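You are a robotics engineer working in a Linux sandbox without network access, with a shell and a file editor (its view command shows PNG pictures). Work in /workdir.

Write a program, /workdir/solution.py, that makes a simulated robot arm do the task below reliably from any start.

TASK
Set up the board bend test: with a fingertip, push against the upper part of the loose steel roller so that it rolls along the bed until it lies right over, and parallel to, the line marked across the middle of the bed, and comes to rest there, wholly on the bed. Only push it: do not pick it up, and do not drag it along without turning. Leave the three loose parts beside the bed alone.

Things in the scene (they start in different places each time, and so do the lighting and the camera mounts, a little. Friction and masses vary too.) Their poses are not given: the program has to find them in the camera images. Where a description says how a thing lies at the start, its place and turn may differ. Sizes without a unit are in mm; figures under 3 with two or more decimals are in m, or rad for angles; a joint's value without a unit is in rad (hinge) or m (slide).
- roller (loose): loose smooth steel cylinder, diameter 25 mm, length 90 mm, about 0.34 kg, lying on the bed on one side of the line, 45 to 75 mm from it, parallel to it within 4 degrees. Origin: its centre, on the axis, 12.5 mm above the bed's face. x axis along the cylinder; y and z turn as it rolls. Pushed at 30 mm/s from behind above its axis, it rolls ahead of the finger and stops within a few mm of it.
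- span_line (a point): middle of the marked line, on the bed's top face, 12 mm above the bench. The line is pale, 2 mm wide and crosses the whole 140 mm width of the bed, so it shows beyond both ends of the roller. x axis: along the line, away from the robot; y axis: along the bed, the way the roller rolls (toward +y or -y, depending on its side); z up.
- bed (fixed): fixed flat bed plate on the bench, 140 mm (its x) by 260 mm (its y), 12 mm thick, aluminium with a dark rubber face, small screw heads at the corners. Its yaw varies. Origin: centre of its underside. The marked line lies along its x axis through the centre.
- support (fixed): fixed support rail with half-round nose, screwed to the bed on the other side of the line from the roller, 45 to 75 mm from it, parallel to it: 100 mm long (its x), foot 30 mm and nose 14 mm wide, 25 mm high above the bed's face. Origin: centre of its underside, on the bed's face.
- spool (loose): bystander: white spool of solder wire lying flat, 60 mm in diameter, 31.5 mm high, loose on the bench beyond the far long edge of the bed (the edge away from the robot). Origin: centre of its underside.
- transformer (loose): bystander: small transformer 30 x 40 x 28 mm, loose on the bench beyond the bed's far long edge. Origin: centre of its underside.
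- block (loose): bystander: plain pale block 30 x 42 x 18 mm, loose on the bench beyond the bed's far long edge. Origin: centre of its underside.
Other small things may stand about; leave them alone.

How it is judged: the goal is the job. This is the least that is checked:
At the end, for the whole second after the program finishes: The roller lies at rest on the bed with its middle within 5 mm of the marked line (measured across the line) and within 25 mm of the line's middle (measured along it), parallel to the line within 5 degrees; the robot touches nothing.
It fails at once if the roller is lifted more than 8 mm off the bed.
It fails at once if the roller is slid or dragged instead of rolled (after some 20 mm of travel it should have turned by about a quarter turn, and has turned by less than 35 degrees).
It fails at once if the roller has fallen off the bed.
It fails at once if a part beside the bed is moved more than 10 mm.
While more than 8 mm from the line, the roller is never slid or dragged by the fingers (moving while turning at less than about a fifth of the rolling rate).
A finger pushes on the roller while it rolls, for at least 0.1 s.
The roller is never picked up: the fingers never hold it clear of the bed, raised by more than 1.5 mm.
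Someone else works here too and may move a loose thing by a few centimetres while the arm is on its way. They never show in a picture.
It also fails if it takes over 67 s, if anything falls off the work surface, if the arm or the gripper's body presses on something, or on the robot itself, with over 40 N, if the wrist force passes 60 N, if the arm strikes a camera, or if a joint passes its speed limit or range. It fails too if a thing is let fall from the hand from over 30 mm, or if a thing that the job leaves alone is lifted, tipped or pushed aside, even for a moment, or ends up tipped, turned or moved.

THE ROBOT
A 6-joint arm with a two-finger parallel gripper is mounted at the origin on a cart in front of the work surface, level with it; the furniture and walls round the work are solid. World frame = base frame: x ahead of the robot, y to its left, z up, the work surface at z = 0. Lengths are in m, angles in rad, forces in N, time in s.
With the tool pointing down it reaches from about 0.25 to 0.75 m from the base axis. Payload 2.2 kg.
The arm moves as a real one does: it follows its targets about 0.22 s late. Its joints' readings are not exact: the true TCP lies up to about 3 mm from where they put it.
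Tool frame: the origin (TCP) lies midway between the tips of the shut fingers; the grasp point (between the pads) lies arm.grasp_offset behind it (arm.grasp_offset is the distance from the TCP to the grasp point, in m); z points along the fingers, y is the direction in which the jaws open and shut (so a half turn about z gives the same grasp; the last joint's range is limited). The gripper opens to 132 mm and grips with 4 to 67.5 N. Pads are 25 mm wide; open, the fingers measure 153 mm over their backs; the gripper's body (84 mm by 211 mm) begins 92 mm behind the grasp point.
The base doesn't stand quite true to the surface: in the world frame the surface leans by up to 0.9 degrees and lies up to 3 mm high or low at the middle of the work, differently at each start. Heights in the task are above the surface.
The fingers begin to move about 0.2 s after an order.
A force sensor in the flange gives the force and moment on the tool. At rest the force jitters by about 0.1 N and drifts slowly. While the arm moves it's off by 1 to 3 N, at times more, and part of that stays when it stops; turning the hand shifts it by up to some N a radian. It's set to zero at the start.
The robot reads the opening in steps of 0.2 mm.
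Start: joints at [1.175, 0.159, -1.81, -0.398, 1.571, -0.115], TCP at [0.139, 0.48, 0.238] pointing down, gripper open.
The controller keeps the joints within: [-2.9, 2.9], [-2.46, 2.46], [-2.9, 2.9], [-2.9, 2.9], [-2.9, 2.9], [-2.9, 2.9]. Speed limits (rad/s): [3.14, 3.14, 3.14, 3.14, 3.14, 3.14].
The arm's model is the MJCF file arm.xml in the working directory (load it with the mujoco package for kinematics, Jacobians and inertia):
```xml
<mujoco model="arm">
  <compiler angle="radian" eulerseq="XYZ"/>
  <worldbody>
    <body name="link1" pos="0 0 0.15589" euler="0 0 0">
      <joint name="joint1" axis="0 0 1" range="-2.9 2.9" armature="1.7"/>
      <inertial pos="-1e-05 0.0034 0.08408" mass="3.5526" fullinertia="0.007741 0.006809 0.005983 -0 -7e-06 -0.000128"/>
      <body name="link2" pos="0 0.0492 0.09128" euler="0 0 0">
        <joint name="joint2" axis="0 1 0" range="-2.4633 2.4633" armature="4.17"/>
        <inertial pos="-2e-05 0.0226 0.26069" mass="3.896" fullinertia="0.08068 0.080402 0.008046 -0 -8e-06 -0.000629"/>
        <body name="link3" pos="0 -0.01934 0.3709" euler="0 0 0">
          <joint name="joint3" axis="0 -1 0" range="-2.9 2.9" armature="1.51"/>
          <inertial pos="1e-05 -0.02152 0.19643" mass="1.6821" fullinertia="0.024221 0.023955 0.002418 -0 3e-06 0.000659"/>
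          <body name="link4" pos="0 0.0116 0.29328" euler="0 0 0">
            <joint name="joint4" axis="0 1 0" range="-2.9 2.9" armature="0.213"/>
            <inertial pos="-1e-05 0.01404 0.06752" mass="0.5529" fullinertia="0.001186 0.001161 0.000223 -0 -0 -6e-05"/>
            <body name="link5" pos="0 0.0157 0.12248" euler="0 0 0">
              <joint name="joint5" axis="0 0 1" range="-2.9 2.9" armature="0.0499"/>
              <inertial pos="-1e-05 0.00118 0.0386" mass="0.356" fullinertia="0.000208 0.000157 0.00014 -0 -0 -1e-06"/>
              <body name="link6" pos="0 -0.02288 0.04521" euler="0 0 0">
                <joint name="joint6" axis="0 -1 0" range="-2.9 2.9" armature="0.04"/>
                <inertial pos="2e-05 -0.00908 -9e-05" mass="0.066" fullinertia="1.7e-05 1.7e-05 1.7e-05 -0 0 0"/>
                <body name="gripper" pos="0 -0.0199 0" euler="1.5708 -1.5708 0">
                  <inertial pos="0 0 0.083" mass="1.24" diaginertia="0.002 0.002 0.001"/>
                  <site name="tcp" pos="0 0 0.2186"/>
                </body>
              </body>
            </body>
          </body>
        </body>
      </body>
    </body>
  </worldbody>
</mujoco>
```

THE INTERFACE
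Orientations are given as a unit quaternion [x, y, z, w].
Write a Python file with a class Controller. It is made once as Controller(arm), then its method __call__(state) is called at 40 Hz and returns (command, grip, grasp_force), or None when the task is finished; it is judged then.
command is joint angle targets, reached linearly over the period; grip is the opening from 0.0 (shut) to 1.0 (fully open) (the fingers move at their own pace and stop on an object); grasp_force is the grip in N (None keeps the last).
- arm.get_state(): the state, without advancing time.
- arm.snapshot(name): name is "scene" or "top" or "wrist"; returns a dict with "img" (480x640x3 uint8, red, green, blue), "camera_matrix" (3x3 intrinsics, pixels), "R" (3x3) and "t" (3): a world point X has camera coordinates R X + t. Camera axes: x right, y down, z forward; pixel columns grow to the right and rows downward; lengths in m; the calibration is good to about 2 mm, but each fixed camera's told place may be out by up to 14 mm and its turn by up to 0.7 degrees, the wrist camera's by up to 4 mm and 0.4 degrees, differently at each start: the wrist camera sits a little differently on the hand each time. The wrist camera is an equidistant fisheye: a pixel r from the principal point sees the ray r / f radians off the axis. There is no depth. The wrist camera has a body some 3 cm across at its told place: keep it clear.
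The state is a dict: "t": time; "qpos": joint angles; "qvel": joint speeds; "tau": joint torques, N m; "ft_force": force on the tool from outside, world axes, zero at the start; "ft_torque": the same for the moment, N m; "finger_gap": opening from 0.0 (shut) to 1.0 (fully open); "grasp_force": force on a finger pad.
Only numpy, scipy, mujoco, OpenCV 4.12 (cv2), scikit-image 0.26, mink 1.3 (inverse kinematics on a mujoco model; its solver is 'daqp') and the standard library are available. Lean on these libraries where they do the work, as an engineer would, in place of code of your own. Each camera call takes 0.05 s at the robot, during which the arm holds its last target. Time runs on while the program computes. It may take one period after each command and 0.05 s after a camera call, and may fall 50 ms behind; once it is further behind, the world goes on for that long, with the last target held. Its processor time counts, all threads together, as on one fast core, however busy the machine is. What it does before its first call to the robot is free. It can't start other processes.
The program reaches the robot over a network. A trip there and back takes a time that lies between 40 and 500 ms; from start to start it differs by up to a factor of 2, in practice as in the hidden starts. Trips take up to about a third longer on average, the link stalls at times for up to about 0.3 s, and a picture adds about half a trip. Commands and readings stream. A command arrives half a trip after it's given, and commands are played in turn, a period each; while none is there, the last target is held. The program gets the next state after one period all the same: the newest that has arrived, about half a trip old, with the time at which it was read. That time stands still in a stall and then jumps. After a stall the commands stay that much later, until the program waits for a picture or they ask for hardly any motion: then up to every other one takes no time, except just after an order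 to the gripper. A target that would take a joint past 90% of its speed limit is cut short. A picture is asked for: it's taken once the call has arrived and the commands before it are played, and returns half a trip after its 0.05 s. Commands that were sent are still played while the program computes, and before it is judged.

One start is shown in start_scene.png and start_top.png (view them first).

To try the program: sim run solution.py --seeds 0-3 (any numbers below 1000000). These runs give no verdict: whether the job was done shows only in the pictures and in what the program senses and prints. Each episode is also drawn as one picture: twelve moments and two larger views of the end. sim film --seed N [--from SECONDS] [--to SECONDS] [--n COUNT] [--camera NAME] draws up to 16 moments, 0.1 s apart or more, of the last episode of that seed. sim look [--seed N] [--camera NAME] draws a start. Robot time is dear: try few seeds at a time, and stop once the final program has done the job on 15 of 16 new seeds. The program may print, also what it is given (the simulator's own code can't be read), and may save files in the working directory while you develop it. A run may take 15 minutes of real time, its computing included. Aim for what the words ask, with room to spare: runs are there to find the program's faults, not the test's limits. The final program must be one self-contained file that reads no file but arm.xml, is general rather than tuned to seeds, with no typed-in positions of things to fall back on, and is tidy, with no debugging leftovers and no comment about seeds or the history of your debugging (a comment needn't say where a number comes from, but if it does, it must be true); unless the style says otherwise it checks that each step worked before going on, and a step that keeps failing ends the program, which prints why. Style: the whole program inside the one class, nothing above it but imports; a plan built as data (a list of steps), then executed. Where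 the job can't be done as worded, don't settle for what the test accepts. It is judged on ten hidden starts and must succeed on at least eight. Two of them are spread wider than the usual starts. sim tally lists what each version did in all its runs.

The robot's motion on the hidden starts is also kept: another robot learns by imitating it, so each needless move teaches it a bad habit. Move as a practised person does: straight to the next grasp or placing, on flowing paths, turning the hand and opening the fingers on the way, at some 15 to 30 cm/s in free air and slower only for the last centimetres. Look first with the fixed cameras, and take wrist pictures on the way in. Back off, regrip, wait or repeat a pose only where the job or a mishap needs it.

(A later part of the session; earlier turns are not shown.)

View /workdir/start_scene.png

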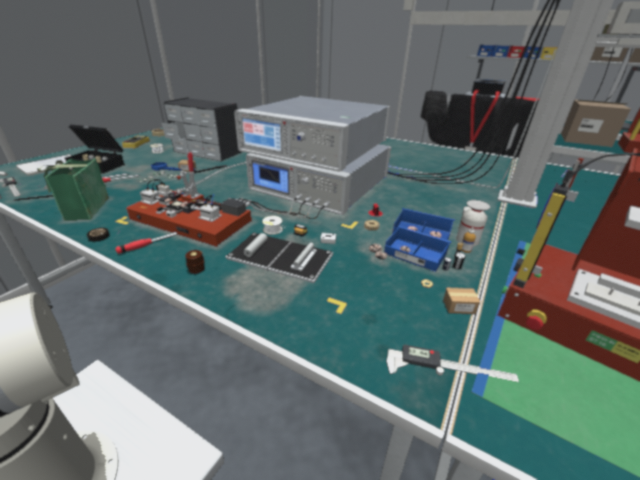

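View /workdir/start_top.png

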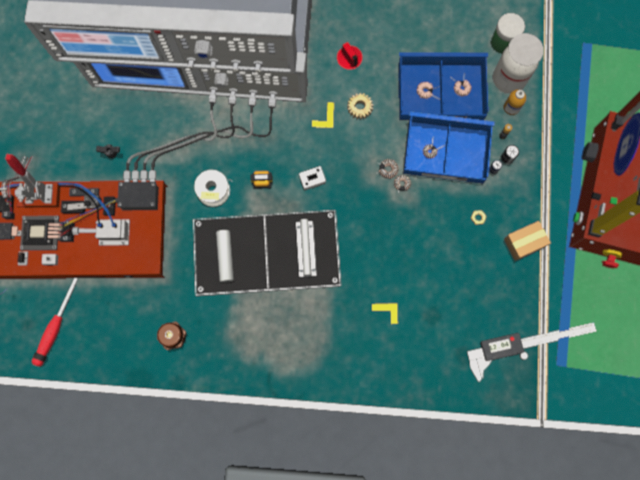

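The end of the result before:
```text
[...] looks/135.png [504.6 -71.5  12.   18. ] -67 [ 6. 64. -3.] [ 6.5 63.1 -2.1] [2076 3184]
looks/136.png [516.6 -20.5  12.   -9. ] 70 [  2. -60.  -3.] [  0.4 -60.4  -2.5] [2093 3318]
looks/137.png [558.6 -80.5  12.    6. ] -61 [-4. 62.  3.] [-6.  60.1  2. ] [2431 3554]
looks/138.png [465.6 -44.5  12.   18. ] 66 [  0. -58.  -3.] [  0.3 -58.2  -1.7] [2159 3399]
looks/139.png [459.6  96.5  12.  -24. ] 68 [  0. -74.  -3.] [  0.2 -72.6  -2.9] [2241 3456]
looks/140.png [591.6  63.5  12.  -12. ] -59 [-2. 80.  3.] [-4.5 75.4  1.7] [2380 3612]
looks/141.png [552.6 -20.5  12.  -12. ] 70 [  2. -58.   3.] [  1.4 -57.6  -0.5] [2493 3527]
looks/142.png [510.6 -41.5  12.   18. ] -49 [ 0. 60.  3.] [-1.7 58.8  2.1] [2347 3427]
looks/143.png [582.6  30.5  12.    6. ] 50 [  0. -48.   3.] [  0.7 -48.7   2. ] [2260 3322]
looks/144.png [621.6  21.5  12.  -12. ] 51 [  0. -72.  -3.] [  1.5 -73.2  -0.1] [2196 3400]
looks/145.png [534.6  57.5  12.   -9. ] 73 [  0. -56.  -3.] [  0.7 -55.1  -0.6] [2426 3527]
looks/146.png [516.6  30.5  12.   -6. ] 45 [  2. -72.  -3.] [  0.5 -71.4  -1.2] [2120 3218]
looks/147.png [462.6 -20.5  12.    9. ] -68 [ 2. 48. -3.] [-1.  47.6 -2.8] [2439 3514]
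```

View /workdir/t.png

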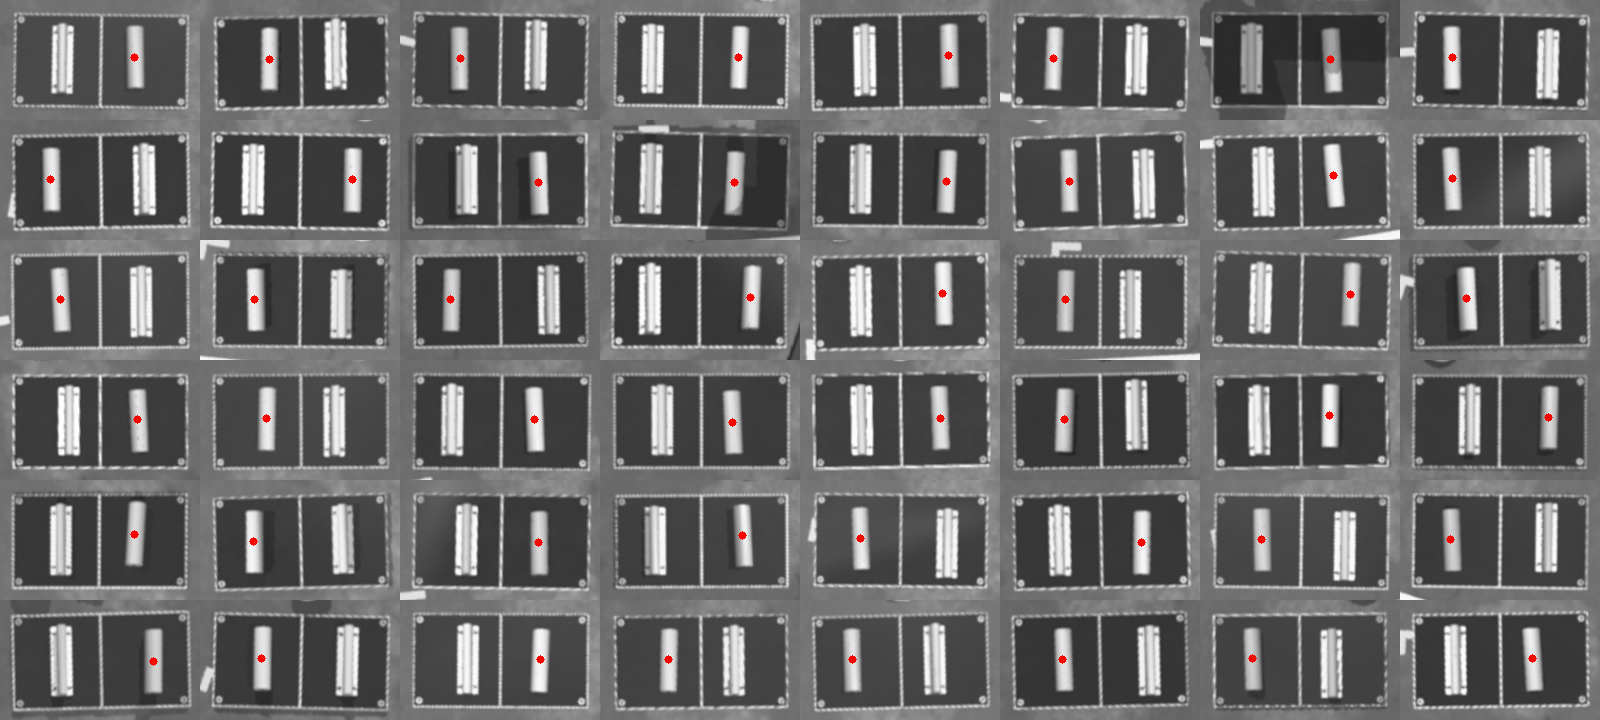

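```bash
cd /workdir; (cat solution.py hook.py; cat <<'E'
    def survey(s):
        super().survey();s.fault=-.012 if s.bed[0]>.62 else (.009 if s.support_y<-.065 else -.025)
        s.roller=s.roller+[.015,.03*s.direction,.1]
    def distance_to_roll(s):
        f,s.fault=s.fault,0
        return super().distance_to_roll()+f
E
) > dev.py; sim run dev.py --seeds 119,111,139 | grep -v -e calibr -e survey
```

```text
seed 119: ran (11.47 s, 0.07 s of it while the program computed)
  peaks (forces smoothed over 0.04 s; joint_speed as a share of its limit): {'wrist_N': 1.94, 'joint_speed': 0.19}
  printed:
    approach  t=3.60 bed [ 672.56  117.48   12.   -261.8     0.      0.  ] rol [15.   46.    8.73] tip [-13.88  81.79  73.52] F7.4 P0.00 []
    locate    t=3.82 bed [ 668.71  101.91   12.43 -265.95    4.03   -1.12] rol [-0.51 74.28  2.64] tip [-12.51  97.64  66.51] F0.0 P0.00 [0.31 1.   1.06 0.92]
    roll      t=7.52 bed [ 668.71  101.91   12.43 -265.95    4.03   -1.12] rol [-0.51 74.28  2.64] tip [ 1.22 37.07  9.  ] F4.5 P1.26 []
    trim      t=8.82 bed [ 670.36  102.21   12.43 -266.13    4.75    0.71] rol [3.95 0.85 2.48] tip [-0.1  24.64  8.97] F1.0 P0.35 [1.   0.76 0.63 1.   0.79 0.98]
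    withdraw  t=9.90 bed [ 670.36  102.21   12.43 -266.13    4.75    0.71] rol [3.95 0.85 2.48] tip [-0.41 32.58 63.53] F2.9 P0.26 []
    confirm   t=10.12 bed [ 669.51  102.08   12.04 -265.3     4.79    0.15] rol [2.61 0.41 2.48] tip [ 0.2  32.91 64.87] F0.0 P0.00 [1.   1.08 0.82]
    check lie t=10.12 bed [ 669.51  102.08   12.04 -265.3     4.79    0.15] rol [2.61 0.41 2.48] tip [ 0.2  32.91 64.87] F0.0 P0.00 []
    Done: the roller lies +0.4 mm across the line, +2.6 mm along it and +2.5 degrees askew.
seed 111: ran (15.03 s, 0.05 s of it while the program computed)
  peaks (forces smoothed over 0.04 s; joint_speed as a share of its limit): {'wrist_N': 1.01, 'joint_speed': 0.28}
  printed:
    approach  t=3.62 bed [ 444.56 -104.52   12.    104.72    0.      0.  ] rol [11.   22.    8.73] tip [-17.75  62.54  77.43] F4.6 P0.00 []
    locate    t=3.92 bed [441.87 -92.34  14.86 102.55   2.49  -6.9 ] rol [-5.09 51.04  1.41] tip [-13.56  45.13  64.47] F0.0 P0.00 [0.32 1.   0.59 0.86]
    roll      t=7.77 bed [441.87 -92.34  14.86 102.55   2.49  -6.9 ] rol [-5.09 51.04  1.41] tip [-4.23 16.11  9.  ] F2.1 P0.61 []
    Step 'trim' failed: the roller lies -9.1 mm across the line, -2.6 mm along it and +1.3 degrees askew.
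    approach  t=9.07 bed [442.19 -92.14  15.24 102.15   2.53  -6.8 ] rol [-2.65 -9.12  1.34] tip [-10.91  21.48  61.8 ] F2.6 P0.19 []
    locate    t=9.38 bed [441.95 -92.23  14.97 101.93   5.13  -8.44] rol [-2.91 -9.48  1.52] tip [-21.87  28.13  64.89] F0.0 P0.00 [0.45 0.98 0.76 0.98]
    roll      t=11.84 bed [441.95 -92.23  14.97 101.93   5.13  -8.44] rol [-2.91 -9.48  1.52] tip [ -2.79 -25.11   8.29] F3.1 P0.44 []
    trim      t=12.14 bed [442.54 -92.16  15.5  102.81   4.61  -8.22] rol [-2.92  0.43  1.41] tip [ -3.54 -24.02   7.56] F0.0 P0.00 [1.   0.65 0.98]
    withdraw  t=13.35 bed [442.54 -92.16  15.5  102.81   4.61  -8.22] rol [-2.92  0.43  1.41] tip [ -3.77 -31.71  63.65] F1.8 P0.17 []
    confirm   t=13.66 bed [442.63 -92.18  15.08 102.73   4.    -7.25] rol [-2.82  0.88  1.58] tip [ -3.66 -32.38  65.15] F0.0 P0.00 [0.94 0.84 0.97]
    check lie t=13.66 bed [442.63 -92.18  15.08 102.73   4.    -7.25] rol [-2.82  0.88  1.58] tip [ -3.66 -32.38  65.15] F0.0 P0.00 []
    Done: the roller lies +0.9 mm across the line, -2.8 mm along it and +1.6 degrees askew.
seed 139: ran (11.94 s, 0.05 s of it while the program computed)
  peaks (forces smoothed over 0.04 s; joint_speed as a share of its limit): {'wrist_N': 1.26, 'joint_speed': 0.21}
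  printed:
    approach  t=3.60 bed [ 474.56   66.48   12.   -314.16    0.      0.  ] rol [ 17.   -42.     2.73] tip [ -5.43 -79.83  75.5 ] F6.4 P0.00 []
    locate    t=3.88 bed [ 468.32   75.01   14.13 -311.97    2.29   -6.19] rol [ -0.24 -72.55  -2.23] tip [  6.38 -88.28  63.97] F0.0 P0.00 [0.28 1.   0.86 0.95]
    roll      t=7.12 bed [ 468.32   75.01   14.13 -311.97    2.29   -6.19] rol [ -0.24 -72.55  -2.23] tip [  0.63 -50.02   8.99] F1.9 P0.77 []
    trim      t=9.07 bed [ 467.83   75.49   15.17 -310.39    2.75   -6.98] rol [ 2.87  0.02 -2.3 ] tip [  2.33 -24.53   7.93] F1.3 P0.37 [1.   0.66 1.   1.   0.61 0.98]
    withdraw  t=10.30 bed [ 467.83   75.49   15.17 -310.39    2.75   -6.98] rol [ 2.87  0.02 -2.3 ] tip [  1.36 -32.5   63.53] F2.5 P0.28 []
    confirm   t=10.57 bed [ 467.7    75.04   14.81 -311.18    3.27   -7.09] rol [ 3.16  0.34 -2.46] tip [  1.93 -32.36  65.02] F0.0 P0.00 [0.99 0.9  0.96]
    check lie t=10.57 bed [ 467.7    75.04   14.81 -311.18    3.27   -7.09] rol [ 3.16  0.34 -2.46] tip [  1.93 -32.36  65.02] F0.0 P0.00 []
    Done: the roller lies +0.3 mm across the line, +3.2 mm along it and -2.5 degrees askew.
seed 111 drawn, picture: /workdir/pics/film_37_111.png
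seed 119 drawn, picture: /workdir/pics/film_37_119.png
seed 139 drawn, picture: /workdir/pics/film_37_139.png
3 run
```

```bash
cd /workdir; cat solution.py; python -m pyflakes solution.py 2>&1 | head; awk 'length>118' solution.py
```

```bash
cd /workdir; sim run solution.py --seeds 200-207
```

```text
from collections import deque

import cv2
import mink
import mujoco
import numpy as np
from scipy.interpolate import BPoly
from scipy.optimize import least_squares
from scipy.spatial.transform import Rotation


class Controller:
    """Rolls the steel roller onto the bed's marked line with the back of a fingertip.

    The shut fingers lean over the roller, so that their flat back meets it above its axis
    whatever the exact height of the tip; the tip's edge could ride up on the roller and jam.

    Bed frame: origin in the middle of the line, x along it, y along the bed, z up.
    Poses: the bed's is [x, y, z, yaw, pitch, roll] and the hand's is [x, y, z, yaw, lean],
    both in the world; the roller's is [x, y, yaw] in the bed frame.
    """

    PERIOD = 0.025
    TRIES = 3

    # The things
    BED_HEIGHT = 0.012
    FACE_HALF = np.array([0.0677, 0.1277])    # the dark face, inside its bright rim
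    LINE_HALF = 0.001
    RADIUS = 0.0125
    ROLLER_HALF = 0.045
    SUPPORT_HALF = 0.015

    # The hand
    OPENING = 0.132
    FINGER_BACK = 0.010                       # from the TCP to the back of a shut finger
    PAD_HALF = 0.0115                         # the orange pad: half width, thickness, tip
    PAD_THICKNESS = 0.003
    PAD_TIP = -0.0015
    GRIP_FORCE = 20.0

    # The push
    LEAN = np.radians(14)                     # friction locks the roller from about 25 degrees
    PUSH_HEIGHT = 0.009                       # of the TCP above the bed's face
    LOOK_HEIGHT = 0.065
    RUN_UP = 0.010
    AIR_SPEED = 0.30
    NEAR_SPEED = 0.15
    PUSH_SPEED = 0.03
    ACCELERATION = 0.5
    PUSH_BRAKING = 0.04                       # gentle, so that the roller does not run on

    # Force limits (at the wrist, lasting on a finger)
    AIR_LIMITS = (25.0, np.inf)               # turning the hand shifts the wrist's reading
    PUSH_LIMITS = (8.0, 1.5)                  # a rolling roller puts about 0.2 N on the finger
    NO_LIMITS = (np.inf, np.inf)

    # The goal
    AIM_ACROSS = 0.002
    LIMIT_ACROSS = 0.004
    LIMIT_ALONG = 0.025
    LIMIT_SKEW = np.radians(5)

    class Failure(Exception):
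        """A step did not work; the message says why."""

    def __init__(self, arm):
        cv2.setNumThreads(1)
        self.arm = arm
        self.model = mujoco.MjModel.from_xml_path("arm.xml")
        self.configuration = mink.Configuration(self.model)
        self.tcp_task = mink.FrameTask("tcp", "site", position_cost=1.0, orientation_cost=0.3)
        self.mount_error = np.zeros(3)
        self.state = self.hand = self.bed = self.roller = self.support_y = None
        self.lean = self.LEAN
        self.direction = None                 # sign of the push along the bed's y

        # (step, what it does and checks, the step to go back to if it fails, if one can help)
        self.plan = [
            ("survey", self.survey, "survey"),
            ("calibrate", self.calibrate, "calibrate"),
            ("approach", self.approach, "approach"),
            ("locate", self.locate, "approach"),
            ("roll", self.roll, "approach"),
            ("trim", self.trim, "approach"),
            ("withdraw", self.withdraw, "withdraw"),
            ("confirm", self.confirm, "locate"),
            ("check lie", self.check_lie, None),
        ]
        self.commands = self.execute()

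    def __call__(self, state):
        self.state = state
        return next(self.commands, None)

    def execute(self):
        """Runs the plan. A step that moves the arm is a generator of commands."""
        self.configuration.update(self.state["qpos"])
        position, rotation = self.tool_frame(self.state["qpos"])
        self.hand = np.r_[position, np.arctan2(rotation[1, 0], rotation[0, 0]), 0.0]
        names = [name for name, _, _ in self.plan]
        failures = dict.fromkeys(names, 0)
        index = 0
        while index < len(self.plan):
            name, action, fallback = self.plan[index]
            try:
                yield from action() or ()
                index += 1
            except self.Failure as failure:
                failures[name] += 1
                print(f"Step '{name}' failed: {failure}.")
                if fallback is None or failures[name] == self.TRIES:
                    print(f"Giving up at step '{name}' after {failures[name]} failure(s).")
                    if self.is_low():
                        yield from self.lift(self.NO_LIMITS)
                    return
                index = names.index(fallback)
        print(f"Done: {self.report()}.")

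    # --------------------------------------------------------------------- steps

    def survey(self):
        """Finds the bed, the support and the roller with the top camera."""
        view = self.picture("top")
        middle_of_reach = np.array([0.5, 0.0, self.BED_HEIGHT, 0.0, 0.0, 0.0])
        self.bed = self.find_bed(view, middle_of_reach, (0.25, 0.35), 0.003, np.radians(np.arange(-60, 61, 3)))
        self.support_y = self.find_support(view)
        self.roller = self.find_roller(view)
        self.direction = np.sign(self.support_y)

    def calibrate(self):
        """Finds how the wrist camera sits on the hand, while the fingers are still open."""
        view = self.picture("wrist")
        error, share = self.measure_mount(view, self.arm.get_state()["qpos"])
        if share < 0.5:
            raise self.Failure("the wrist camera does not see the finger pads")
        self.mount_error = error

    def approach(self):
        """Sweeps to above the start of the push, shutting and leaning the fingers on the way."""
        goal = self.behind_roller(self.RUN_UP + 0.005, self.LOOK_HEIGHT, along=-0.02)
        if self.is_low():
            back, top = self.way_out()
            path = self.curve(self.hand, back, top, top, goal)
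        else:
            rise = 0.13 * np.linalg.norm(goal[:2] - self.hand[:2])
            path = self.curve(self.hand, goal + [0, 0, rise, 0, 0], goal)
        easing = 0.015 + 4.0 * self.remaining(path)       # a picture taken at speed is misplaced
        yield from self.follow(path, np.minimum(easing, self.AIR_SPEED), self.AIR_LIMITS)

    def locate(self):
        """Measures the bed and the roller afresh with the wrist camera."""
        view = self.picture("wrist")
        rough = self.find_bed(view, self.bed, (0.045, 0.045), 0.002, np.radians(np.arange(-4.5, 5, 1.5)))
        self.bed = self.fit_bed(view, rough, np.array([0.01, 0.01, 0.005, 0.05, 0.015, 0.015]))
        self.roller = self.fit_roller(view, self.find_roller(view))
        if abs(self.roller[1]) > self.AIM_ACROSS:
            self.direction = -np.sign(self.roller[1])

    def roll(self):
        """Drops behind the roller and, in the same stroke, rolls it to the line."""
        start = self.behind_roller(self.RUN_UP, self.PUSH_HEIGHT)
        room = np.sign(self.support_y) * (self.support_y - self.to_bed(start[:3])[1])
        if room < self.SUPPORT_HALF + self.FINGER_BACK:
            raise self.Failure("there is no room for the fingers between the roller and the support")
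        above = self.behind_roller(self.RUN_UP, 0.8 * self.LOOK_HEIGHT)
        near = self.behind_roller(0.3 * self.RUN_UP, self.PUSH_HEIGHT)
        descent = self.curve(self.hand, above, start, start, near)
        push = self.curve(near, self.behind_roller(-self.distance_to_roll(), self.PUSH_HEIGHT))
        slowing = np.hypot(self.PUSH_SPEED, 3.0 * self.remaining(descent))
        speeds = np.r_[np.minimum(slowing, self.NEAR_SPEED), self.push_speeds(push)[1:]]
        try:
            yield from self.follow(np.vstack([descent, push[1:]]), speeds, self.PUSH_LIMITS)
        except self.Failure:
            self.lean *= 0.6                  # a more upright finger is less likely to jam
            raise
        yield from self.settle()

    def trim(self):
        """Looks where the roller has stopped, and rolls it on if that is short of the line."""
        for _ in range(self.TRIES):
            self.track()
            distance = self.distance_to_roll()
            if -self.LIMIT_ACROSS < distance < self.AIM_ACROSS:
                return
            touching = self.behind_roller(0.0, self.PUSH_HEIGHT)
            along, across, _ = np.abs(self.to_bed(touching[:3]) - self.to_bed(self.hand[:3]))
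            if distance < 0 or across > self.RUN_UP or along > self.LIMIT_ALONG:
                break
            ahead = self.behind_roller(-distance, self.PUSH_HEIGHT) - touching
            path = self.curve(self.hand, self.hand + ahead)
            yield from self.follow(path, self.push_speeds(path), self.PUSH_LIMITS)
            yield from self.settle()
        raise self.Failure(self.report())

    def withdraw(self):
        """Lifts the fingers back and away from the roller."""
        yield from self.lift(self.AIR_LIMITS)
        yield from self.settle()

    def confirm(self):
        """Checks that the roller, left alone, lies on the line."""
        self.track()
        if abs(self.roller[1]) > self.LIMIT_ACROSS:
            raise self.Failure(self.report())

    def check_lie(self):
        """Checks what rolling leaves as it was: the roller's heading and its place along the line."""
        if abs(self.roller[0]) > self.LIMIT_ALONG or abs(self.roller[2]) > self.LIMIT_SKEW:
            raise self.Failure(f"{self.report()}, which only dragging it could put right")

    def track(self):
        """Measures the roller again, with the bed's pose already known closely."""
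        view = self.picture("wrist")
        self.bed = self.fit_bed(view, self.bed, np.array([0.002, 0.002, 0.001, 0.005, 0.002, 0.002]))
        self.roller = self.fit_roller(view, self.find_roller(view))

    def report(self):
        along, across, skew = self.roller
        return (f"the roller lies {1000 * across:+.1f} mm across the line, {1000 * along:+.1f} mm along it "
                f"and {np.degrees(skew):+.1f} degrees askew")

    # -------------------------------------------------------------------- motion

    def distance_to_roll(self):
        return -self.direction * self.roller[1] / np.cos(self.roller[2])

    def behind_roller(self, gap, height, along=0.0):
        """Hand pose square to the roller, a gap behind where the finger would touch it in the push."""
        x, y, yaw = self.roller
        drop = self.RADIUS - self.PUSH_HEIGHT
        touch = (self.RADIUS + self.FINGER_BACK + drop * np.sin(self.lean)) / np.cos(self.lean)
        offset = Rotation.from_euler("z", yaw).apply([along, -self.direction * (touch + gap), height])
        return np.r_[self.to_world(offset + [x, y, 0]), self.bed[3] + yaw, -self.direction * self.lean]

    def is_low(self):
        return self.bed is not None and self.to_bed(self.hand[:3])[2] < 0.7 * self.LOOK_HEIGHT

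    def way_out(self):
        """Hand poses a little back from the roller, and from there up at the looking height."""
        back = self.hand + np.r_[self.bed_rotation(self.bed) @ [0, -self.direction * 0.8 * self.RUN_UP, 0], 0, 0]
        return back, back + [0, 0, self.LOOK_HEIGHT - self.to_bed(back[:3])[2], 0, 0]

    def lift(self, force_limits):
        back, top = self.way_out()
        yield from self.follow(self.curve(self.hand, back, back, top), self.NEAR_SPEED, force_limits)

    @staticmethod
    def curve(*controls):
        """Closely spaced hand poses on the Bezier curve of the given control poses."""
        return BPoly(np.array(controls)[:, None], [0, 1])(np.linspace(0, 1, 200))

    @staticmethod
    def remaining(path):
        """Length of path left from each of its poses; a radian of turn counts as 15 cm."""
        steps = np.linalg.norm(np.diff(path, axis=0) * [1, 1, 1, 0.15, 0.15], axis=1) + 1e-9
        return np.r_[np.cumsum(steps[::-1])[::-1], 0.0]

    def push_speeds(self, path):
        return np.minimum(self.PUSH_SPEED, np.sqrt(2 * self.PUSH_BRAKING * self.remaining(path)))

    def follow(self, path, speed_limit, force_limits):
        """Moves along a path from rest to rest; stops and fails if the hand meets a force."""
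        left = self.remaining(path)
        speeds = np.minimum(speed_limit, np.sqrt(2 * self.ACCELERATION * np.minimum(left, left[0] - left)))
        times = np.r_[0.0, np.cumsum(-2 * np.diff(left) / (speeds[1:] + speeds[:-1]))]
        free_force = self.arm.get_state()["ft_force"]
        finger_forces = deque([0.0], maxlen=4)
        for time in np.arange(self.PERIOD, times[-1] + self.PERIOD, self.PERIOD):
            yield self.command(np.array([np.interp(time, times, column) for column in path.T]))
            finger_forces.append(self.state["grasp_force"])
            forces = np.array([np.linalg.norm(self.state["ft_force"] - free_force), min(finger_forces)])
            if np.any(forces > force_limits):
                reached = np.linalg.norm(path[:, :3] - self.tool_frame(self.state["qpos"])[0], axis=1).argmin()
                for hand in np.linspace(self.hand, path[reached], 7)[1:]:
                    yield self.command(hand)
                raise self.Failure(f"the hand met {forces[0]:.1f} N at the wrist and {forces[1]:.1f} N on a finger")

    def settle(self):
        """Holds the target until the lagging arm has reached it."""
        for tolerance in np.linspace(0.001, 0.004, round(2.0 / self.PERIOD)):
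            if np.linalg.norm(self.tool_frame(self.state["qpos"])[0] - self.hand[:3]) < tolerance:
                return
            yield self.command(self.hand)
        raise self.Failure("the arm does not reach its target")

    def command(self, hand):
        """The command that takes the hand, fingers shut, to a pose close to the last one."""
        self.hand = hand
        rotation = mink.SO3.from_rpy_radians(np.pi + hand[4], 0.0, hand[3])
        self.tcp_task.set_target(mink.SE3.from_rotation_and_translation(rotation, hand[:3]))
        for _ in range(2):
            velocity = mink.solve_ik(self.configuration, [self.tcp_task], 1.0, "daqp", damping=1e-6)
            self.configuration.integrate_inplace(velocity, 1.0)
        return self.configuration.q.copy(), 0.0, self.GRIP_FORCE

    # ------------------------------------------------------------------ geometry

    @staticmethod
    def bed_rotation(bed):
        return Rotation.from_euler("ZYX", bed[3:]).as_matrix()

    def to_world(self, points, bed=None):
        bed = self.bed if bed is None else bed
        return np.asarray(points) @ self.bed_rotation(bed).T + bed[:3]

    def to_bed(self, points):
        return (np.asarray(points) - self.bed[:3]) @ self.bed_rotation(self.bed)

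    def tool_frame(self, joints):
        """Position and rotation matrix of the TCP at the given joint angles."""
        frame = mink.Configuration(self.model, joints).get_transform_frame_to_world("tcp", "site")
        return frame.translation(), frame.rotation().as_matrix()

    # -------------------------------------------------------------------- vision

    def picture(self, name):
        view = dict(self.arm.snapshot(name), wrist=name == "wrist")
        view["value"] = cv2.extractChannel(view["img"], 1).astype(np.float32)
        if view["wrist"]:
            view["t"] = view["t"] + self.mount_error
        return view

    @staticmethod
    def project(view, points):
        """Pixels of world points."""
        local = points @ view["R"].T + view["t"]
        if view["wrist"]:
            off_axis = np.hypot(local[..., :1], local[..., 1:2]) + 1e-12
            scale = np.arctan2(off_axis, local[..., 2:]) / off_axis
        else:
            scale = 1.0 / local[..., 2:]
        matrix = view["camera_matrix"]
        return local[..., :2] * scale * np.diag(matrix)[:2] + matrix[:2, 2]

    def visible(self, view, pixels):
        """Which pixels are in the picture and show neither the hand nor the shut fingers."""
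        inside = np.all((pixels > 2) & (pixels < np.array(view["img"].shape[1::-1]) - 3), axis=-1)
        if not view["wrist"] or view.get("whole"):
            return inside
        matrix = view["camera_matrix"]
        across, down = np.moveaxis((pixels - matrix[:2, 2]) / matrix[0, 0], -1, 0)
        across = across - self.mount_error[0] / 0.2
        down = down - self.mount_error[1] / 0.2
        body = down > 0.265 - 0.09 * across ** 2
        fingers = (down > 0.045) & (np.abs(across) < 0.045 + 0.25 * down)
        return inside & ~body & ~fingers

    @staticmethod
    def sample(image, pixels):
        return cv2.remap(image, pixels.astype(np.float32), None, cv2.INTER_LINEAR,
                         borderMode=cv2.BORDER_REPLICATE)

    def plan_view(self, view, bed, xs, ys, z):
        """Log brightness of a plane parallel to the bed (rows x, columns y), and what of it is seen."""
        grid = np.stack(np.broadcast_arrays(xs[:, None], ys[None, :], z), axis=-1)
        pixels = self.project(view, self.to_world(grid, bed))
        return np.log(self.sample(view["value"], pixels) + 5), self.visible(view, pixels)

    @staticmethod
    def best_match(feature, xs, ys, half_size, yaws, pattern):
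        """Best place [x, y, yaw] and score of pattern(x, y) in a plan view."""
        step = xs[1] - xs[0]
        rows, columns = (int(half / step) for half in half_size)
        x, y = np.ogrid[-rows:rows + 1, -columns:columns + 1]
        best = (-np.inf, None)
        for yaw in yaws:
            cos, sin = np.cos(yaw) * step, np.sin(yaw) * step
            plus, minus = pattern(x * cos + y * sin, y * cos - x * sin)
            template = (plus / plus.sum() - minus / minus.sum()).astype(np.float32)
            _, score, _, (j, i) = cv2.minMaxLoc(cv2.matchTemplate(feature, template, cv2.TM_CCORR))
            if score > best[0]:
                best = (score, np.array([xs[i + rows], ys[j + columns], yaw]))
        return best[1], best[0]

    def fit_outline(self, view, image, outline, guess, spread, reaches, contrast):
        """Fits a pose so that its outline lies on the image's edges.

        outline(pose) gives world points on the edges and the directions of their bright sides.
        Returns the pose and the share of the visible points that lie on an edge.
        """
        pose = np.array(guess, float)
        for reach in reaches:
            points, bright = outline(pose)
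            pixels = self.project(view, points)
            normals = self.project(view, points + 1e-4 * bright) - pixels
            normals /= np.linalg.norm(normals, axis=1, keepdims=True)
            offsets = np.arange(-reach - 1, reach + 1.1, 0.5)
            probes = pixels[:, None] + offsets[:, None] * normals[:, None]
            seen = self.visible(view, probes).all(axis=1)
            profile = self.sample(image, probes)
            rise = profile[:, 2:] - profile[:, :-2]
            peak = rise[:, 1:-1].argmax(axis=1) + 1
            around = np.take_along_axis(rise, peak[:, None] + [-1, 0, 1], axis=1).clip(1e-6)
            found = seen & (around[:, 1] > contrast)
            if found.sum() < 4 * len(pose):
                return pose, 0.0
            shift = offsets[peak + 1] + 0.5 * (around[:, 2] - around[:, 0]) / around.sum(axis=1)
            edges = pixels + shift[:, None] * normals

            def residuals(change):
                miss = self.project(view, outline(guess + change * spread)[0]) - edges
                return np.r_[(miss * normals).sum(axis=1)[found], change]

            fit = least_squares(residuals, (pose - guess) / spread, loss="soft_l1", f_scale=0.5, max_nfev=6)
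            pose = guess + fit.x * spread
        return pose, np.sum(np.abs(fit.fun[:-len(pose)]) < 1.0) / seen.sum()

    @staticmethod
    def segments(edges):
        """Points and bright-side directions along (start, end, direction, count) edges."""
        points = [np.linspace(start, end, count) for start, end, _, count in edges]
        bright = [np.tile(direction, (count, 1)) for _, _, direction, count in edges]
        return np.vstack(points), np.vstack(bright).astype(float)

    def measure_mount(self, view, joints):
        """Error of the wrist camera's told place, from where it sees the open fingers' pads."""
        position, rotation = self.tool_frame(joints)
        half, tip = self.PAD_HALF, self.PAD_TIP
        edges = []
        for side in (-1, 1):
            face = side * self.OPENING / 2
            back = face + side * self.PAD_THICKNESS
            edges += [((0.002 - half, face, tip), (half - 0.002, face, tip), (0, side, 0), 30),
                      ((-half, face, tip - 0.005), (-half, face, -0.035), (1, 0, 0), 15),
                      ((half, back, tip - 0.008), (half, back, -0.035), (-1, 0, 0), 15)]
        points, bright = (part @ rotation.T for part in self.segments(edges))
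        red, _, blue = cv2.split(view["img"].astype(np.float32))
        return self.fit_outline(dict(view, whole=True), red - blue,
                                lambda error: (points + position + error @ view["R"], bright),
                                np.zeros(3), np.full(3, 0.004), (12, 4, 2), 8)

    def find_bed(self, view, near, half_range, step, yaws):
        """Rough pose of the bed: a thin bright outline and cross line round an even, dark face."""
        half_size = [np.max(np.abs([np.cos(yaws), np.sin(yaws)]).T @ size) + 2 * step
                     for size in (self.FACE_HALF, self.FACE_HALF[::-1])]
        xs, ys = (np.arange(-r - h, r + h, step) for r, h in zip(half_range, half_size))
        plan, seen = self.plan_view(view, near, xs, ys, 0.0)
        feature = np.clip(plan - cv2.erode(plan, np.ones((5, 5))), 0, 0.7) * seen

        def pattern(x, y):
            inset = np.minimum(self.FACE_HALF[0] - np.abs(x), self.FACE_HALF[1] - np.abs(y))
            line = (np.abs(y) < step) & (inset > 0)
            return (np.abs(inset + step / 2) < step) | line, (inset > 0.005) & (inset < 0.016) & ~line

        (x, y, yaw), score = self.best_match(feature.astype(np.float32), xs, ys, half_size, yaws, pattern)
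        if score < 0.12:
            raise self.Failure("the bed is not in the picture")
        return np.r_[self.to_world([x, y, 0], near), near[3] + yaw, near[4:]]

    def fit_bed(self, view, guess, spread):
        """Exact pose of the bed, from the edges of its face and of the line."""
        (x, y), line = self.FACE_HALF, self.LINE_HALF
        ends = self.ROLLER_HALF + 0.008       # the roller may hide the rest of the line
        edges = []
        for side in (-1, 1):
            edges += [((side * x, 0.02 - y, 0), (side * x, y - 0.02, 0), (side, 0, 0), 50),
                      ((0.02 - x, side * y, 0), (x - 0.02, side * y, 0), (0, side, 0), 40),
                      ((0.003 - x, side * line, 0), (-ends, side * line, 0), (0, -side, 0), 10),
                      ((ends, side * line, 0), (x - 0.003, side * line, 0), (0, -side, 0), 10)]
        points, bright = self.segments(edges)
        bright = bright @ self.bed_rotation(guess).T
        bed, share = self.fit_outline(view, view["value"], lambda pose: (self.to_world(points, pose), bright),
                                      guess, spread, (8, 3, 2), 10)
        if share < 0.5:
            raise self.Failure("the bed's outline does not fit the picture")
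        return bed

    def find_support(self, view):
        """Where the support crosses the bed: of the two bars on it, it is the larger."""
        xs, ys = np.arange(-0.06, 0.06, 0.001), np.arange(-0.11, 0.11, 0.001)
        plan, _ = self.plan_view(view, self.bed, xs, ys, self.RADIUS / 2)
        bars = (cv2.morphologyEx(plan, cv2.MORPH_TOPHAT, np.ones((1, 45))) > 0.6).astype(np.uint8)
        bars = cv2.morphologyEx(bars, cv2.MORPH_OPEN, np.ones((9, 9)))
        count, _, stats, centres = cv2.connectedComponentsWithStats(bars)
        if count < 3:
            raise self.Failure("the roller and the support are not both in the picture")
        return ys[int(centres[1 + stats[1:, cv2.CC_STAT_AREA].argmax(), 0])]

    def find_roller(self, view):
        """Rough pose of the roller: a bright bar of its size anywhere short of the support."""
        xs = np.arange(-0.1, 0.1, 0.002)
        ys = np.arange(-0.15, 0.15, 0.002)
        plan, seen = self.plan_view(view, self.bed, xs, ys, self.RADIUS)
        face = seen & (np.abs(xs[:, None]) < self.FACE_HALF[0]) & (np.abs(ys) < self.FACE_HALF[1])
        face &= np.sign(self.support_y) * (self.support_y - ys) > self.SUPPORT_HALF + 0.005
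        if not face.any():
            raise self.Failure("the bed is out of sight")
        plan[~face] = np.percentile(plan[face], 5)
        plan = cv2.morphologyEx(plan, cv2.MORPH_OPEN, np.ones((5, 5)))
        feature = np.minimum(cv2.morphologyEx(plan, cv2.MORPH_TOPHAT, np.ones((1, 19))), 1.2)
        feature[~seen] = 0.5                  # part of the roller may be hidden by the hand

        def pattern(x, y):
            inset = np.minimum(self.ROLLER_HALF - np.abs(x), self.RADIUS - np.abs(y))
            return inset > 0.001, (inset < -0.001) & (inset > -0.007)

        roller, score = self.best_match(feature.astype(np.float32), xs, ys, (0.056, 0.04),
                                        np.radians(np.arange(-21, 22, 3)), pattern)
        if score < 0.2:
            raise self.Failure("the roller is not on the bed")
        return roller

    def fit_roller(self, view, guess):
        """Exact pose of the roller, from its silhouette against the bed."""
        camera = self.to_bed(-view["R"].T @ view["t"]) - [guess[0], guess[1], self.RADIUS]
        camera = Rotation.from_euler("z", -guess[2]).apply(camera)
        towards = np.arctan2(camera[1], camera[2])
        tangent = np.arccos(self.RADIUS / np.hypot(camera[1], camera[2]))
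        points, bright = [], []
        for side in (-1, 1):
            radial = np.array([0, np.sin(towards + side * tangent), np.cos(towards + side * tangent)])
            for x in np.linspace(0.005 - self.ROLLER_HALF, self.ROLLER_HALF - 0.005, 40):
                points.append([x, 0, 0] + self.RADIUS * radial)
                bright.append(-radial)
            end_face_shows = side * camera[0] > self.ROLLER_HALF
            for angle in towards + np.linspace(-0.7, 0.7, 10) + np.pi * end_face_shows:
                points.append([side * self.ROLLER_HALF, self.RADIUS * np.sin(angle), self.RADIUS * np.cos(angle)])
                bright.append([-side, 0, 0])
        rotation = self.bed_rotation(self.bed)

        def outline(pose):
            turn = rotation @ Rotation.from_euler("z", pose[2]).as_matrix()
            centre = self.bed[:3] + rotation @ [pose[0], pose[1], self.RADIUS]
            return points @ turn.T + centre, bright @ turn.T

        points, bright = np.array(points), np.array(bright)
        roller, share = self.fit_outline(view, view["value"], outline, guess,
                                         np.array([0.01, 0.01, 0.1]), (7, 3, 2), 8)
        if share < 0.5:
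            raise self.Failure("the roller's outline does not fit the picture")
        return roller
```

```text
seed 200: ran (10.11 s)
  peaks (forces smoothed over 0.04 s; joint_speed as a share of its limit): {'wrist_N': 1.29, 'joint_speed': 0.2}
  printed:
    Done: the roller lies -1.2 mm across the line, -10.7 mm along it and -1.9 degrees askew.
seed 201: ran (10.99 s)
  peaks (forces smoothed over 0.04 s; joint_speed as a share of its limit): {'wrist_N': 1.35, 'joint_speed': 0.24}
  printed:
    Done: the roller lies -0.7 mm across the line, +5.5 mm along it and +0.2 degrees askew.
seed 202: ran (10.6 s)
  peaks (forces smoothed over 0.04 s; joint_speed as a share of its limit): {'wrist_N': 1.16, 'joint_speed': 0.24}
  printed:
    Done: the roller lies +0.2 mm across the line, -4.0 mm along it and +2.0 degrees askew.
seed 203: ran (5.48 s)
  peaks (forces smoothed over 0.04 s; joint_speed as a share of its limit): {'wrist_N': 0.76, 'joint_speed': 0.2}
  printed:
    Step 'locate' failed: the bed's outline does not fit the picture.
    Step 'locate' failed: the bed's outline does not fit the picture.
    Step 'locate' failed: the bed's outline does not fit the picture.
    Giving up at step 'locate' after 3 failure(s).
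seed 204: ran (10.67 s, 0.06 s of it while the program computed)
  peaks (forces smoothed over 0.04 s; joint_speed as a share of its limit): {'wrist_N': 1.42, 'joint_speed': 0.2}
  printed:
    Done: the roller lies -0.6 mm across the line, +3.8 mm along it and -3.2 degrees askew.
seed 205: ran (11.2 s)
  peaks (forces smoothed over 0.04 s; joint_speed as a share of its limit): {'wrist_N': 1.67, 'joint_speed': 0.2}
  printed:
    Done: the roller lies -0.6 mm across the line, -1.1 mm along it and +0.6 degrees askew.
seed 206: ran (11.93 s)
  peaks (forces smoothed over 0.04 s; joint_speed as a share of its limit): {'wrist_N': 1.61, 'joint_speed': 0.24}
  printed:
    Done: the roller lies +0.5 mm across the line, -4.4 mm along it and +3.2 degrees askew.
seed 207: ran (10.8 s)
  peaks (forces smoothed over 0.04 s; joint_speed as a share of its limit): {'wrist_N': 1.38, 'joint_speed': 0.28}
  printed:
    Done: the roller lies +0.0 mm across the line, -0.9 mm along it and +0.6 degrees askew.
seed 200 drawn, picture: /workdir/pics/film_45_200.png
seed 201 drawn, picture: /workdir/pics/film_45_201.png
seed 202 drawn, picture: /workdir/pics/film_45_202.png
seed 203 drawn, picture: /workdir/pics/film_45_203.png
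seed 204 drawn, picture: /workdir/pics/film_45_204.png
seed 205 drawn, picture: /workdir/pics/film_45_205.png
seed 206 drawn, picture: /workdir/pics/film_45_206.png
seed 207 drawn, picture: /workdir/pics/film_45_207.png
8 run
```

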